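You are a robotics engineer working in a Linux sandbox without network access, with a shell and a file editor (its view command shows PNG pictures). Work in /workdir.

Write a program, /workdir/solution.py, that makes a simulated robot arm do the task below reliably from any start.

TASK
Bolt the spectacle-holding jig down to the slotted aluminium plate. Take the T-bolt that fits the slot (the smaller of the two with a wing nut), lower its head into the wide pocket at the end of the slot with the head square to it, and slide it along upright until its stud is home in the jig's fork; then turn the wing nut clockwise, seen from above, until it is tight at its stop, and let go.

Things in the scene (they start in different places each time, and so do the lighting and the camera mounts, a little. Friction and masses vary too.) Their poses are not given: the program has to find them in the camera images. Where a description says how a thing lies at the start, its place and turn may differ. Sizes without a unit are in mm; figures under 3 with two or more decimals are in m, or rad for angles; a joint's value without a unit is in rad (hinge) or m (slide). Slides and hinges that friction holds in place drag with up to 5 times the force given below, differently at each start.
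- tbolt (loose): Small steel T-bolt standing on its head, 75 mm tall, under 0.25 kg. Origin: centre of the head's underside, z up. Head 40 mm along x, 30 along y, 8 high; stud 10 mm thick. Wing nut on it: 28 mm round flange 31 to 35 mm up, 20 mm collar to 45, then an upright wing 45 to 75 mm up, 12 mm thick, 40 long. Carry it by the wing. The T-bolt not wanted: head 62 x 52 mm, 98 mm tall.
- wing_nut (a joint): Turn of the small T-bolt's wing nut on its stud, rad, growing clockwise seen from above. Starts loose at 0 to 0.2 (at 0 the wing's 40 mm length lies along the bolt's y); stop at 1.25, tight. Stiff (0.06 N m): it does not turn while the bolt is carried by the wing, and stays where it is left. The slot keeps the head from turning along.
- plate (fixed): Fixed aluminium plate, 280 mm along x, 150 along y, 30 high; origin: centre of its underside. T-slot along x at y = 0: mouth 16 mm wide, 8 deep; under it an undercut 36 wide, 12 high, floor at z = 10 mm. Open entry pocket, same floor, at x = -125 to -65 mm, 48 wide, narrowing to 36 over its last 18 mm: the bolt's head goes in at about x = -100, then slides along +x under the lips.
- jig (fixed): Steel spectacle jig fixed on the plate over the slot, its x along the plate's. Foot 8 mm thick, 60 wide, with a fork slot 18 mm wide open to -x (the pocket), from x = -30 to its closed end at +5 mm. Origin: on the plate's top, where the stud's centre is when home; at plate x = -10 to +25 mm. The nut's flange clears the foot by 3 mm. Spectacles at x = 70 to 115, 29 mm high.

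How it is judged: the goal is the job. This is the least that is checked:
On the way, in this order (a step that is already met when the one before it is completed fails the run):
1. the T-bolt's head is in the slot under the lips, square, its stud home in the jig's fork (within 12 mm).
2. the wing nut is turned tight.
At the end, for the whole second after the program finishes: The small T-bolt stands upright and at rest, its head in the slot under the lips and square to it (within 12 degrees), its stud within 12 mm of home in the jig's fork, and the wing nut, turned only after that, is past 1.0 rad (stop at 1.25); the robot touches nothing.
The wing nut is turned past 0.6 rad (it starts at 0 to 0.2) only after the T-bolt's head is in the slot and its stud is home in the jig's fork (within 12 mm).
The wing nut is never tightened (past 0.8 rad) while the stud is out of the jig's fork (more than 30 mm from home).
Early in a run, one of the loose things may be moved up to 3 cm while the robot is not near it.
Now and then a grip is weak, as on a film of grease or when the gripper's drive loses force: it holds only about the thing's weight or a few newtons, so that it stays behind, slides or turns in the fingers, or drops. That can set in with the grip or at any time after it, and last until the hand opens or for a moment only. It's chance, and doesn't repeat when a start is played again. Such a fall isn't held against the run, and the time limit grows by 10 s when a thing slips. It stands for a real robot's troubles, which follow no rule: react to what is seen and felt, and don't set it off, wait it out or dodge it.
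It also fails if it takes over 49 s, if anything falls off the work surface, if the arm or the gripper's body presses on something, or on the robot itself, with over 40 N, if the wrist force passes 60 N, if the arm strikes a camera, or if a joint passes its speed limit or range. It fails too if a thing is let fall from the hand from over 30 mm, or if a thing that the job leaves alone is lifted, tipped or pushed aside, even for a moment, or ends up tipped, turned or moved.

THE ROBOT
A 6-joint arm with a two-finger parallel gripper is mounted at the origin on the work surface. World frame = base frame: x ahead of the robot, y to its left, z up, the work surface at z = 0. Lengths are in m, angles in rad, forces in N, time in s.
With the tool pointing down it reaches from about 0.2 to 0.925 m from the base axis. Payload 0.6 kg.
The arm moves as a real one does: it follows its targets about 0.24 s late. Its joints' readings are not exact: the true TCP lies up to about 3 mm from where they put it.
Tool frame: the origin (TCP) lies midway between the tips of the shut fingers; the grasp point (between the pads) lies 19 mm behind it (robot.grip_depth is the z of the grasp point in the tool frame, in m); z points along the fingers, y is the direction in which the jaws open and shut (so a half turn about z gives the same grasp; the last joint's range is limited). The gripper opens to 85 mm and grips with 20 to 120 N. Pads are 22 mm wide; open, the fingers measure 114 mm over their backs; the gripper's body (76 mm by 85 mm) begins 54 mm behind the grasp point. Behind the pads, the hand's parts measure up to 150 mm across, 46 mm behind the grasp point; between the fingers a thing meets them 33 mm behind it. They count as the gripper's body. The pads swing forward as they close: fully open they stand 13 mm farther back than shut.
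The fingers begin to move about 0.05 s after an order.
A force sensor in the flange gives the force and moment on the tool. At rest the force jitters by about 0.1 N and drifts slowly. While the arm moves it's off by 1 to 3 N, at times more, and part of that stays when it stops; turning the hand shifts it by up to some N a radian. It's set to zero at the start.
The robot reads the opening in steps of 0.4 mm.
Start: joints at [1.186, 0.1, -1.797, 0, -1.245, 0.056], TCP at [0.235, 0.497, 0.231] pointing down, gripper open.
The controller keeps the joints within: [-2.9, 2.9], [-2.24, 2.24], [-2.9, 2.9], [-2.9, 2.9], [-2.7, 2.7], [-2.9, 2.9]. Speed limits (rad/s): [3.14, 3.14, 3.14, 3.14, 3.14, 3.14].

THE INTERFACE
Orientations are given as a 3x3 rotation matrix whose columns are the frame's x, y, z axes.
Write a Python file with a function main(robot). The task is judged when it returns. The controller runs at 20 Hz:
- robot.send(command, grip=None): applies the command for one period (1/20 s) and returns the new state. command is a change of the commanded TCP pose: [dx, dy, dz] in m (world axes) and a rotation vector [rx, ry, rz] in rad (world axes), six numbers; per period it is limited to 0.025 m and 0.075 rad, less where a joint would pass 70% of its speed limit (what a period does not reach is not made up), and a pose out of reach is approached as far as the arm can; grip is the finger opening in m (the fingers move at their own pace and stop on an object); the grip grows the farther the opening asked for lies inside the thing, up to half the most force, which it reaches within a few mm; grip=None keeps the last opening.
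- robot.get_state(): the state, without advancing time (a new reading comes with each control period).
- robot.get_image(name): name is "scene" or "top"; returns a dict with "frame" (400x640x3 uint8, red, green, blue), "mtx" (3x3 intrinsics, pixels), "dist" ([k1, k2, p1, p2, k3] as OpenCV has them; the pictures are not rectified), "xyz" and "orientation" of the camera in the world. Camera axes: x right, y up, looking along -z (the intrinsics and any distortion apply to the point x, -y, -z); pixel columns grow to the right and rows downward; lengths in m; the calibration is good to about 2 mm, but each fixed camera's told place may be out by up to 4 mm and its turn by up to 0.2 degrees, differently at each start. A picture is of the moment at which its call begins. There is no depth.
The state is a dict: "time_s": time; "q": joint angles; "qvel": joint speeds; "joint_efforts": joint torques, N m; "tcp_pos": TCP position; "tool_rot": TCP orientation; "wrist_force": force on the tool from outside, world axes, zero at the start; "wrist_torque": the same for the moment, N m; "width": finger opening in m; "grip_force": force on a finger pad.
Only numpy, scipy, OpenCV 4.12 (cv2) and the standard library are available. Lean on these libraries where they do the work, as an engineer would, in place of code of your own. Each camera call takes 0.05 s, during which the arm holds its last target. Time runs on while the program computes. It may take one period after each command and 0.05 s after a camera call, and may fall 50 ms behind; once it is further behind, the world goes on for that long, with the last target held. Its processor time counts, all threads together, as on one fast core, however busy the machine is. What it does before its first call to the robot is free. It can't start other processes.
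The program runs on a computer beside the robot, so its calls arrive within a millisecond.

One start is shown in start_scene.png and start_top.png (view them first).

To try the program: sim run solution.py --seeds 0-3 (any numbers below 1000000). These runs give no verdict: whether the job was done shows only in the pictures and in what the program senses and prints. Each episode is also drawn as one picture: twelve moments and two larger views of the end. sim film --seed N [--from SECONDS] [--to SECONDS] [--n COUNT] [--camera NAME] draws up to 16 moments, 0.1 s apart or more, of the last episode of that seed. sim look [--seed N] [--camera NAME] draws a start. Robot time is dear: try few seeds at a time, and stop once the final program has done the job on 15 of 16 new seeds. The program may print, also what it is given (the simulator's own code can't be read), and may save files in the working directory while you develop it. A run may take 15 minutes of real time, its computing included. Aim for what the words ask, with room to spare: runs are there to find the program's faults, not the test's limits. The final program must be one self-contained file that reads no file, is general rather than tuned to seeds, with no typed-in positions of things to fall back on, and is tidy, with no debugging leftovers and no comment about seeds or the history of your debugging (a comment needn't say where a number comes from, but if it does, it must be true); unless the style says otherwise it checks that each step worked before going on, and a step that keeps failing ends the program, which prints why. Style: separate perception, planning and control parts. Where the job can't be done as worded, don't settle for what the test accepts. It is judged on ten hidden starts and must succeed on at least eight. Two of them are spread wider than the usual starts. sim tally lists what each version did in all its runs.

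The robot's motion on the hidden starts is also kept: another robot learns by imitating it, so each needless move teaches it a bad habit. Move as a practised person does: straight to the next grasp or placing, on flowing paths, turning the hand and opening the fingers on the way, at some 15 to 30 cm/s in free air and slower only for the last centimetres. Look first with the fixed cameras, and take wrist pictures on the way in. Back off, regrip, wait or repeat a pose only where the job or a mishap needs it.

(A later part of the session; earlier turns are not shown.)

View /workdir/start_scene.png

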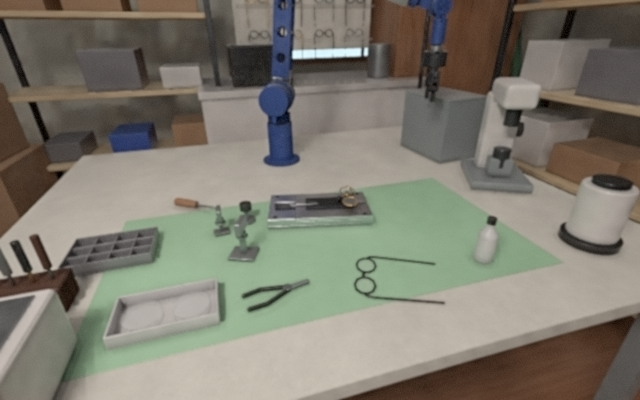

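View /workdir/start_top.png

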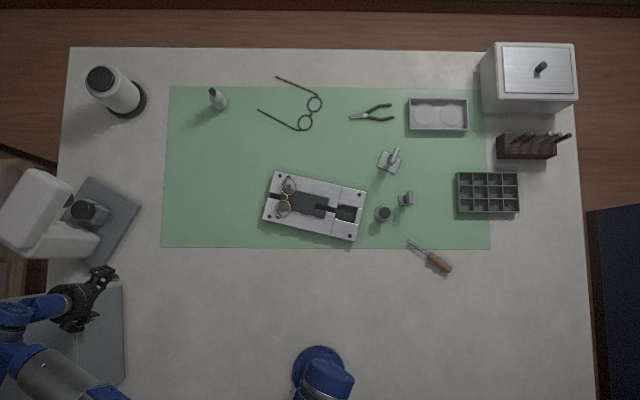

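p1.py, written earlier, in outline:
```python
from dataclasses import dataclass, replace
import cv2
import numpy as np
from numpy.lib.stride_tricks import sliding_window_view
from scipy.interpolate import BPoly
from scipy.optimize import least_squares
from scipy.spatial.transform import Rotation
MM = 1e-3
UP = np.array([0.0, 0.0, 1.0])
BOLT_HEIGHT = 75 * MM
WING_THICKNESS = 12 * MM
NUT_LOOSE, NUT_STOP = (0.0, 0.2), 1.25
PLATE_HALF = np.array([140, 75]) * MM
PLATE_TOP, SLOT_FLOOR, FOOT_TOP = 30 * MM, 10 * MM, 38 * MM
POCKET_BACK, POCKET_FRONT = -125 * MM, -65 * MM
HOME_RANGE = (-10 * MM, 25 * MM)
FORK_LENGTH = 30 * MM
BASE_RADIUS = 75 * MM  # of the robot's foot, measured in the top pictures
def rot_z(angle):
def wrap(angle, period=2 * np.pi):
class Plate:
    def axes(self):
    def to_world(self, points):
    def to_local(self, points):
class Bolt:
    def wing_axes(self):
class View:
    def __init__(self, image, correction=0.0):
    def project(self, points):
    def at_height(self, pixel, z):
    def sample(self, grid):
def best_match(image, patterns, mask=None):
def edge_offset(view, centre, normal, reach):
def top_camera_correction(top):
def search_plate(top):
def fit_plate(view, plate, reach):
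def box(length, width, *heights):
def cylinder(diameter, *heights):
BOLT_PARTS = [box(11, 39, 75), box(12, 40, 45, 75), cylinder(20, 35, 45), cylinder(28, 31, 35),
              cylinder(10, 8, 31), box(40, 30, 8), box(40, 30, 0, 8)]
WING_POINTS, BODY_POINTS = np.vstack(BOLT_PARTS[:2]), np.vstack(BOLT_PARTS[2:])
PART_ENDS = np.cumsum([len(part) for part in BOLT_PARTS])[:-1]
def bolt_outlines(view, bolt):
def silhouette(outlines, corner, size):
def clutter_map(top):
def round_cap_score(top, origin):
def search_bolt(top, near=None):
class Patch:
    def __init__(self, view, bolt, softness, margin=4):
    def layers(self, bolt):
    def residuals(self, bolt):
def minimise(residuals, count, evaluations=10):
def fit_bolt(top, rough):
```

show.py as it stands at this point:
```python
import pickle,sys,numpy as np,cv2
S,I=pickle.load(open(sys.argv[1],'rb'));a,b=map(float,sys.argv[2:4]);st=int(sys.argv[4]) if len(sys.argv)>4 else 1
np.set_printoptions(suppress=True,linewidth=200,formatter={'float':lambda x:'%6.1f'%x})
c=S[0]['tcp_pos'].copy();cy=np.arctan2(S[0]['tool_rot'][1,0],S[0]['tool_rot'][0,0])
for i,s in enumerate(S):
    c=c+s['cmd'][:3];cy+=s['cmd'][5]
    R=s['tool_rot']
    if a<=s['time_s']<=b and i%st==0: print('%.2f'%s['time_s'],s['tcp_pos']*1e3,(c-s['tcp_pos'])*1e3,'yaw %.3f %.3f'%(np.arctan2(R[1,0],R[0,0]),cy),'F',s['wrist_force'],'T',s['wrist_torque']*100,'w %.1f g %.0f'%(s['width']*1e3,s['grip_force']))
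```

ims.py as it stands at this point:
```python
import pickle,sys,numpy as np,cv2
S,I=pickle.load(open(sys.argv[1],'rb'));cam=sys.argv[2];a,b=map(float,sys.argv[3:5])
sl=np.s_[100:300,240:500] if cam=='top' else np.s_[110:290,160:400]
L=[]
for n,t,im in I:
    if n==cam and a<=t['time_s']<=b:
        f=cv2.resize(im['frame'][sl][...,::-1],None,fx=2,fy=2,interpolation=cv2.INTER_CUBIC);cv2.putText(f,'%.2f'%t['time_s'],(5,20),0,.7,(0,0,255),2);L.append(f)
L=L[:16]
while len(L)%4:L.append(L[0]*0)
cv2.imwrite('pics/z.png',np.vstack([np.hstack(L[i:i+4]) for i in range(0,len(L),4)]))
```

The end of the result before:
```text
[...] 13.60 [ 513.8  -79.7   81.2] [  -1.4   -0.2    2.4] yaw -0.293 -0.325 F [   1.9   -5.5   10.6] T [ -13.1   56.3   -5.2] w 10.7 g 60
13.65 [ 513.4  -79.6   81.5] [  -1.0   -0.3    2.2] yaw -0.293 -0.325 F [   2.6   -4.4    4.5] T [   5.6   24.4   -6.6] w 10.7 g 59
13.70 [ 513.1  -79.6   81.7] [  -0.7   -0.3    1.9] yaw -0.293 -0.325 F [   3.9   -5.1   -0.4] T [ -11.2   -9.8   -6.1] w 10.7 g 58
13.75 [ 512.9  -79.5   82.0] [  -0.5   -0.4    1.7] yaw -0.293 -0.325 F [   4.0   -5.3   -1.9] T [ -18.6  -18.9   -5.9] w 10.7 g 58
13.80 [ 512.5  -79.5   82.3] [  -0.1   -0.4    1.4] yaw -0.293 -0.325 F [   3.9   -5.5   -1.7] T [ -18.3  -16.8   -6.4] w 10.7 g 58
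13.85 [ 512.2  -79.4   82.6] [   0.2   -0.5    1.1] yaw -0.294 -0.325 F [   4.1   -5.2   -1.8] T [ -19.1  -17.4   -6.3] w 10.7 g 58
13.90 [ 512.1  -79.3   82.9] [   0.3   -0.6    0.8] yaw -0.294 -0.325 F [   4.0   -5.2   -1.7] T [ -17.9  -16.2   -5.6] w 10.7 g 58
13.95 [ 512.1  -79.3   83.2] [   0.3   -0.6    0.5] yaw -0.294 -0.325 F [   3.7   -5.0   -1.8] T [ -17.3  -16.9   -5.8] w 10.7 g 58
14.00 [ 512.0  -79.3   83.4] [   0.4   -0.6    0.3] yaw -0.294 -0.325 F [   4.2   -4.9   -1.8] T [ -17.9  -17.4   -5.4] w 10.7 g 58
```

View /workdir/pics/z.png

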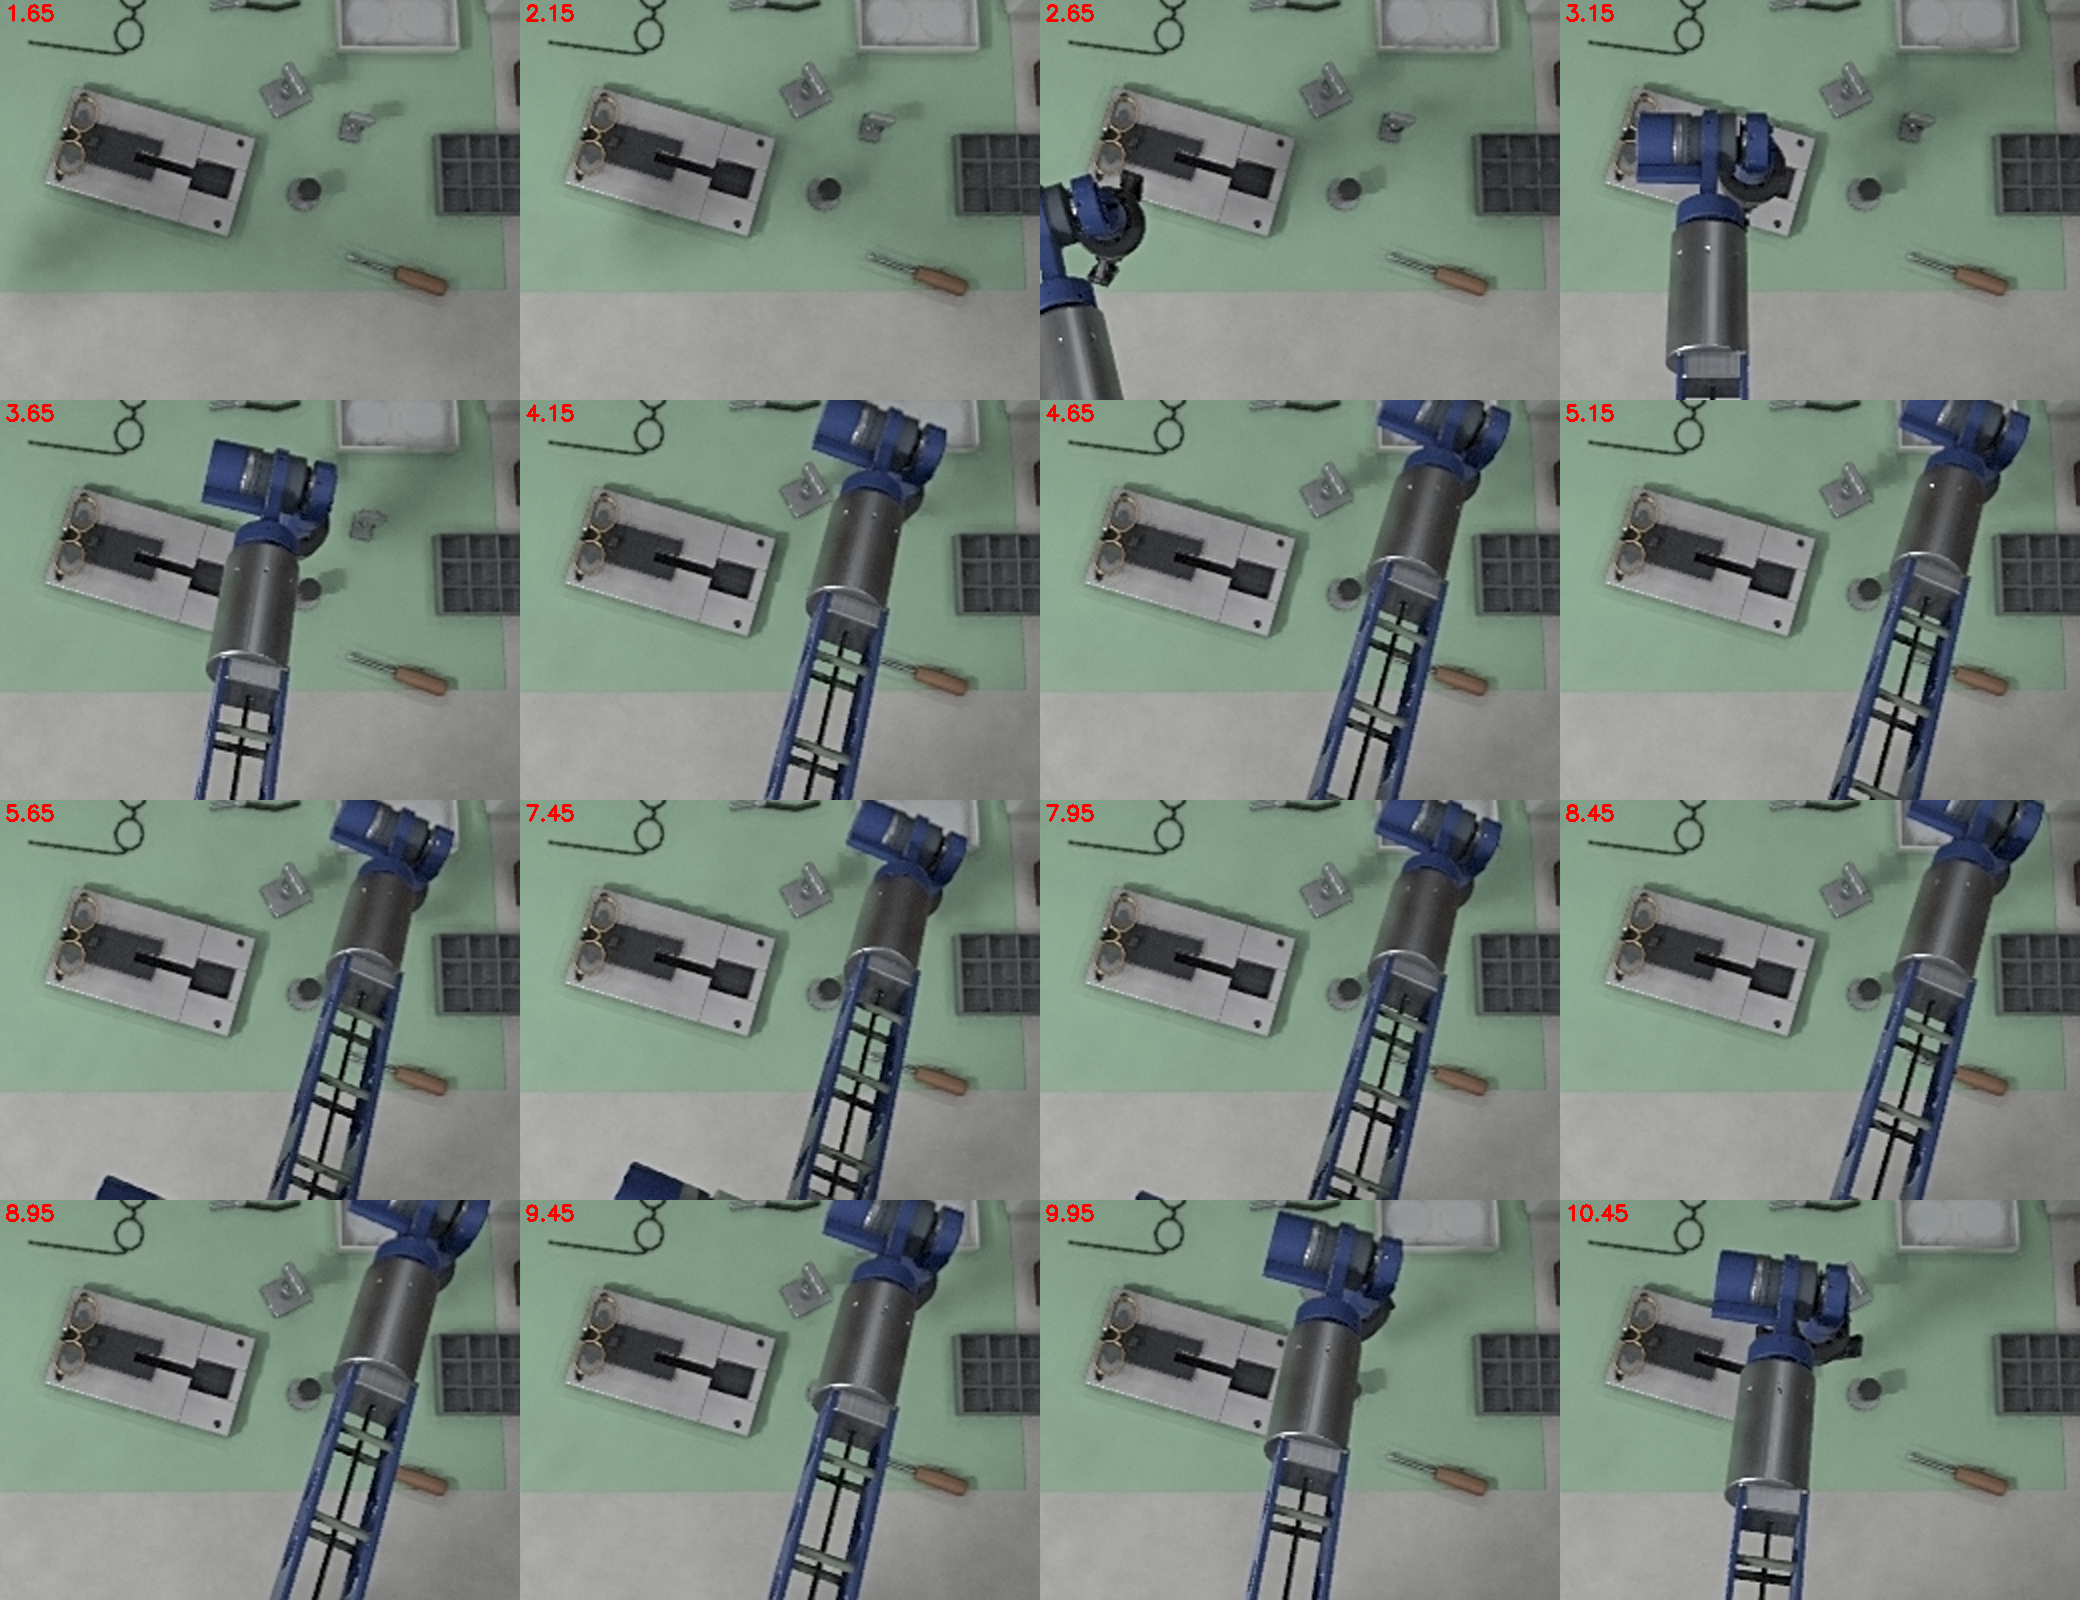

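```bash
cd /workdir; cat > t6.py <<'E'
from p1 import *
import pickle,sys
S,I=pickle.load(open(sys.argv[1],'rb'))
L=[]
for n,t,im in I:
    if n=='scene' and t['time_s']>5.5:
        v=View(im);o=t['tcp_pos']+t['tool_rot'][:,2]*.051;c=v.project(o+[0,0,.04]).round().astype(int)
        f=cv2.resize(np.clip(im['frame'][c[1]-35:c[1]+35,c[0]-27:c[0]+27,::-1]*1.4,0,255).astype('uint8'),None,fx=6,fy=6,interpolation=cv2.INTER_CUBIC)
        R=t['tool_rot'];b=Bolt(o,np.c_[R[:,1],R[:,0],-R[:,2]]@rot_z(.05),.05)
        for i,ol in enumerate(bolt_outlines(v,b)):
            if i in(3,6): cv2.polylines(f,[cv2.convexHull(((ol-c+[27,35]+.5)*6).astype(np.int32))],True,(0,0,255))
        cv2.putText(f,'%.2f'%t['time_s'],(5,20),0,.7,(0,0,255),2);L.append(f)
while len(L)%6:L.append(L[0]*0)
cv2.imwrite('pics/z.png',np.vstack([np.hstack(L[i:i+6]) for i in range(0,len(L),6)]))
E
python3 t6.py data/run220538991.pkl;python3 show.py data/run220538991.pkl 15.5 18
```

View /workdir/pics/z.png

```text
15.50 [ 527.0  -32.5   84.6] [   4.0   13.4   -0.9] yaw -0.294 -0.325 F [   4.2   -6.0   -1.7] T [ -20.1  -16.8   -6.4] w 10.7 g 58
15.55 [ 528.0  -29.5   84.6] [   4.0   13.3   -0.9] yaw -0.294 -0.325 F [   4.0   -6.4   -2.4] T [ -20.9  -16.6   -6.8] w 10.7 g 58
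15.60 [ 528.9  -26.4   84.6] [   3.9   13.3   -0.9] yaw -0.294 -0.325 F [   4.5   -6.3   -1.7] T [ -19.1  -17.5   -6.6] w 10.7 g 58
15.65 [ 529.8  -23.3   84.6] [   3.9   13.2   -0.9] yaw -0.294 -0.325 F [   4.9   -6.2   -2.3] T [ -19.5  -18.6   -6.7] w 10.7 g 58
15.70 [ 530.8  -20.3   84.6] [   3.9   13.0   -0.9] yaw -0.294 -0.325 F [   4.2   -5.4   -1.6] T [ -18.1  -18.1   -5.9] w 10.7 g 58
15.75 [ 531.7  -17.3   84.6] [   3.8   12.8   -0.9] yaw -0.294 -0.325 F [   4.7   -5.9   -2.2] T [ -19.6  -17.2   -5.7] w 10.7 g 58
15.80 [ 532.6  -14.3   84.6] [   3.7   12.6   -0.9] yaw -0.294 -0.325 F [   4.0   -5.3   -2.2] T [ -19.8  -16.9   -6.6] w 10.7 g 58
15.85 [ 533.1  -12.0   84.6] [   4.1   12.9   -0.9] yaw -0.293 -0.325 F [   1.8  -12.4   -0.6] T [-193.4   37.2    1.7] w 10.7 g 60
15.90 [ 533.2  -11.1   84.6] [   4.7   14.5   -0.9] yaw -0.292 -0.325 F [   0.8  -16.6    0.2] T [-280.9   65.3    5.4] w 10.7 g 61
15.95 [ 533.3  -10.0   84.4] [   4.7   13.9   -0.8] yaw -0.291 -0.325 F [  -0.6  -20.8    1.3] T [-393.4   99.2   10.3] w 10.7 g 63
16.00 [ 533.5   -9.2   84.4] [   4.5   13.1   -0.7] yaw -0.291 -0.325 F [  -1.6  -25.0    3.0] T [-486.9  125.0   15.2] w 11.0 g 65
16.05 [ 533.8   -8.5   84.4] [   4.3   12.4   -0.7] yaw -0.291 -0.325 F [  -2.8  -28.1    3.8] T [-552.1  148.8   19.2] w 11.0 g 68
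16.10 [ 533.9   -8.0   84.4] [   4.1   11.9   -0.7] yaw -0.291 -0.325 F [  -2.8  -29.7    4.4] T [-596.7  163.7   21.8] w 11.0 g 70
16.15 [ 534.1   -7.7   84.4] [   3.4    9.7   -0.8] yaw -0.291 -0.325 F [  -3.7  -31.1    4.9] T [-624.3  175.7   24.7] w 11.0 g 71
16.20 [ 534.2   -7.6   84.5] [   2.7    7.7   -0.8] yaw -0.292 -0.325 F [  -3.8  -31.5    5.0] T [-635.9  181.4   24.8] w 11.0 g 72
16.25 [ 534.2   -7.6   84.5] [   2.7    7.7   -0.8] yaw -0.292 -0.325 F [  -3.9  -31.3    5.1] T [-631.4  181.9   24.8] w 11.0 g 72
16.30 [ 534.2   -7.7   84.4] [   2.7    7.8   -0.8] yaw -0.292 -0.325 F [  -3.6  -30.6    4.4] T [-610.1  177.4   24.2] w 11.0 g 72
16.35 [ 534.1   -7.9   84.4] [   2.7    8.0   -0.7] yaw -0.293 -0.325 F [  -3.7  -29.2    3.6] T [-584.4  172.2   22.9] w 11.0 g 70
16.40 [ 534.1   -8.0   84.4] [   2.8    8.1   -0.7] yaw -0.292 -0.325 F [  -3.8  -28.7    2.9] T [-567.2  166.1   22.3] w 11.0 g 70
16.45 [ 534.1   -8.1   84.4] [   2.8    8.2   -0.7] yaw -0.292 -0.325 F [  -3.4  -28.3    3.0] T [-562.7  163.6   20.7] w 11.0 g 69
16.50 [ 534.1   -8.2   84.3] [   2.8    8.3   -0.7] yaw -0.292 -0.325 F [  -3.2  -27.9    3.1] T [-555.7  162.3   21.6] w 11.0 g 69
16.55 [ 534.1   -8.2   84.3] [   2.8    8.3   -0.7] yaw -0.292 -0.325 F [  -3.3  -27.6    3.5] T [-553.0  160.8   21.6] w 11.0 g 69
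16.60 [ 534.1   -8.3   84.3] [   2.8    8.4   -0.6] yaw -0.292 -0.325 F [  -3.1  -27.9    3.6] T [-551.9  162.0   21.1] w 11.0 g 69
16.70 [ 534.1   -8.3   84.3] [   2.8    8.4   -0.6] yaw -0.292 -0.347 F [  -3.1  -27.7    3.4] T [-549.3  161.4   21.1] w 11.0 g 69
16.75 [ 534.1   -8.3   84.3] [   2.8    8.4   -0.6] yaw -0.293 -0.368 F [  -3.4  -27.5    3.6] T [-551.7  161.6   21.9] w 11.0 g 69
16.80 [ 534.1   -8.3   84.3] [   2.8    8.4   -0.6] yaw -0.298 -0.389 F [  -3.3  -28.1    4.1] T [-558.5  170.8   22.8] w 11.0 g 69
16.85 [ 534.0   -8.4   84.3] [   2.8    8.4   -0.6] yaw -0.307 -0.389 F [  -3.8  -28.2    3.8] T [-560.4  179.9   22.4] w 11.0 g 69
16.90 [ 533.9   -8.4   84.2] [   3.0    8.5   -0.5] yaw -0.318 -0.389 F [  -3.4  -28.7    4.4] T [-570.3  182.5   23.3] w 11.0 g 69
16.95 [ 533.8   -8.4   84.1] [   3.1    8.5   -0.4] yaw -0.328 -0.389 F [  -4.0  -29.2    3.4] T [-569.9  185.7   24.7] w 11.0 g 70
17.00 [ 533.7   -8.5   84.1] [   3.2    8.6   -0.4] yaw -0.335 -0.339 F [  -4.2  -29.4    4.4] T [-574.3  190.3   24.8] w 11.0 g 70
17.05 [ 533.6   -8.5   84.1] [   3.2    8.6   -0.4] yaw -0.338 -0.289 F [  -4.2  -29.1    4.4] T [-568.4  188.9   25.5] w 11.0 g 70
17.10 [ 533.7   -8.5   84.1] [   3.2    8.6   -0.4] yaw -0.331 -0.289 F [  -3.3  -28.2    4.1] T [-557.8  177.1   23.2] w 11.0 g 70
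17.15 [ 535.5   -5.3   84.1] [   1.4    5.3   -0.5] yaw -0.321 -0.289 F [   3.7   -6.7    2.6] T [ -48.9   -9.5   -5.1] w 16.9 g 1
17.20 [ 537.4   -1.4   84.4] [  -0.5    1.5   -0.7] yaw -0.309 -0.289 F [   4.7   -5.4   -0.2] T [ -17.2  -16.8   -6.7] w 24.3 g 0
17.25 [ 537.6   -0.3   84.6] [  -0.7    0.4   -0.9] yaw -0.295 -0.289 F [   3.7   -5.9   -0.2] T [ -27.4  -15.7   -6.0] w 31.6 g 0
17.30 [ 537.5    0.2   84.6] [  -0.6   -0.2   -0.9] yaw -0.283 -0.289 F [   3.7   -6.4   -0.7] T [ -31.5  -14.5   -5.2] w 38.6 g 0
17.35 [ 537.5    0.7   84.6] [  -0.6   -0.6   -0.9] yaw -0.275 -0.289 F [   4.1   -6.2   -0.8] T [ -28.4  -13.5   -5.8] w 40.1 g 0
17.40 [ 537.5    1.0   84.6] [  -0.6   -0.9   -0.9] yaw -0.269 -0.289 F [   3.6   -6.5    0.1] T [ -33.2  -12.3   -5.4] w 40.1 g 0
17.45 [ 537.5    1.2   84.6] [  -0.6   -1.1   -0.9] yaw -0.265 -0.289 F [   3.7   -6.6    0.2] T [ -35.5  -10.6   -5.6] w 40.1 g 0
17.50 [ 537.5    1.2   84.6] [  -0.6   -1.1   -1.0] yaw -0.262 -0.289 F [   3.6   -6.6   -0.3] T [ -31.8   -9.8   -5.1] w 40.1 g 0
17.55 [ 537.5    1.3   84.7] [  -0.6   -1.2   -1.0] yaw -0.261 -0.289 F [   4.0   -6.3   -1.0] T [ -28.4   -9.9   -5.9] w 40.1 g 0
17.60 [ 537.5    1.3   84.7] [  -0.7   -1.2   -1.1] yaw -0.260 -0.289 F [   3.8   -6.5   -1.1] T [ -28.6  -10.1   -5.6] w 40.1 g 0
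17.65 [ 537.5    1.2   84.7] [  -0.6   -1.2   -1.1] yaw -0.259 -0.289 F [   3.7   -6.4   -1.2] T [ -28.9  -11.2   -6.2] w 40.1 g 0
17.70 [ 537.4    1.2   84.7] [  -0.5   -1.2   -0.3] yaw -0.258 -0.289 F [   3.8   -6.2   -0.9] T [ -28.4  -11.4   -6.9] w 40.1 g 0
17.75 [ 537.4    1.2   84.7] [  -0.5   -1.1    2.0] yaw -0.258 -0.289 F [   3.8   -6.1   -1.1] T [ -27.6  -12.3   -5.5] w 40.1 g 0
17.80 [ 537.3    1.2   84.9] [  -0.4   -1.1    5.2] yaw -0.258 -0.289 F [   4.0   -5.8   -0.8] T [ -27.6  -12.7   -4.7] w 40.1 g 0
17.85 [ 537.0    1.2   85.4] [  -0.2   -1.1    9.3] yaw -0.257 -0.289 F [   4.1   -5.6   -1.5] T [ -27.0  -15.4   -5.2] w 40.1 g 0
17.90 [ 536.5    1.2   86.4] [   0.4   -1.1   13.6] yaw -0.257 -0.289 F [   4.2   -5.4   -1.3] T [ -26.4  -14.6   -5.4] w 40.1 g 0
17.95 [ 536.2    1.2   88.3] [   0.7   -1.1   17.5] yaw -0.257 -0.289 F [   4.0   -5.0   -0.8] T [ -25.2  -13.8   -6.3] w 40.1 g 0
18.00 [ 536.1    1.2   91.3] [   0.7   -1.1   20.9] yaw -0.257 -0.289 F [   3.8   -5.0   -1.1] T [ -24.1  -14.0   -4.6] w 40.1 g 0
```

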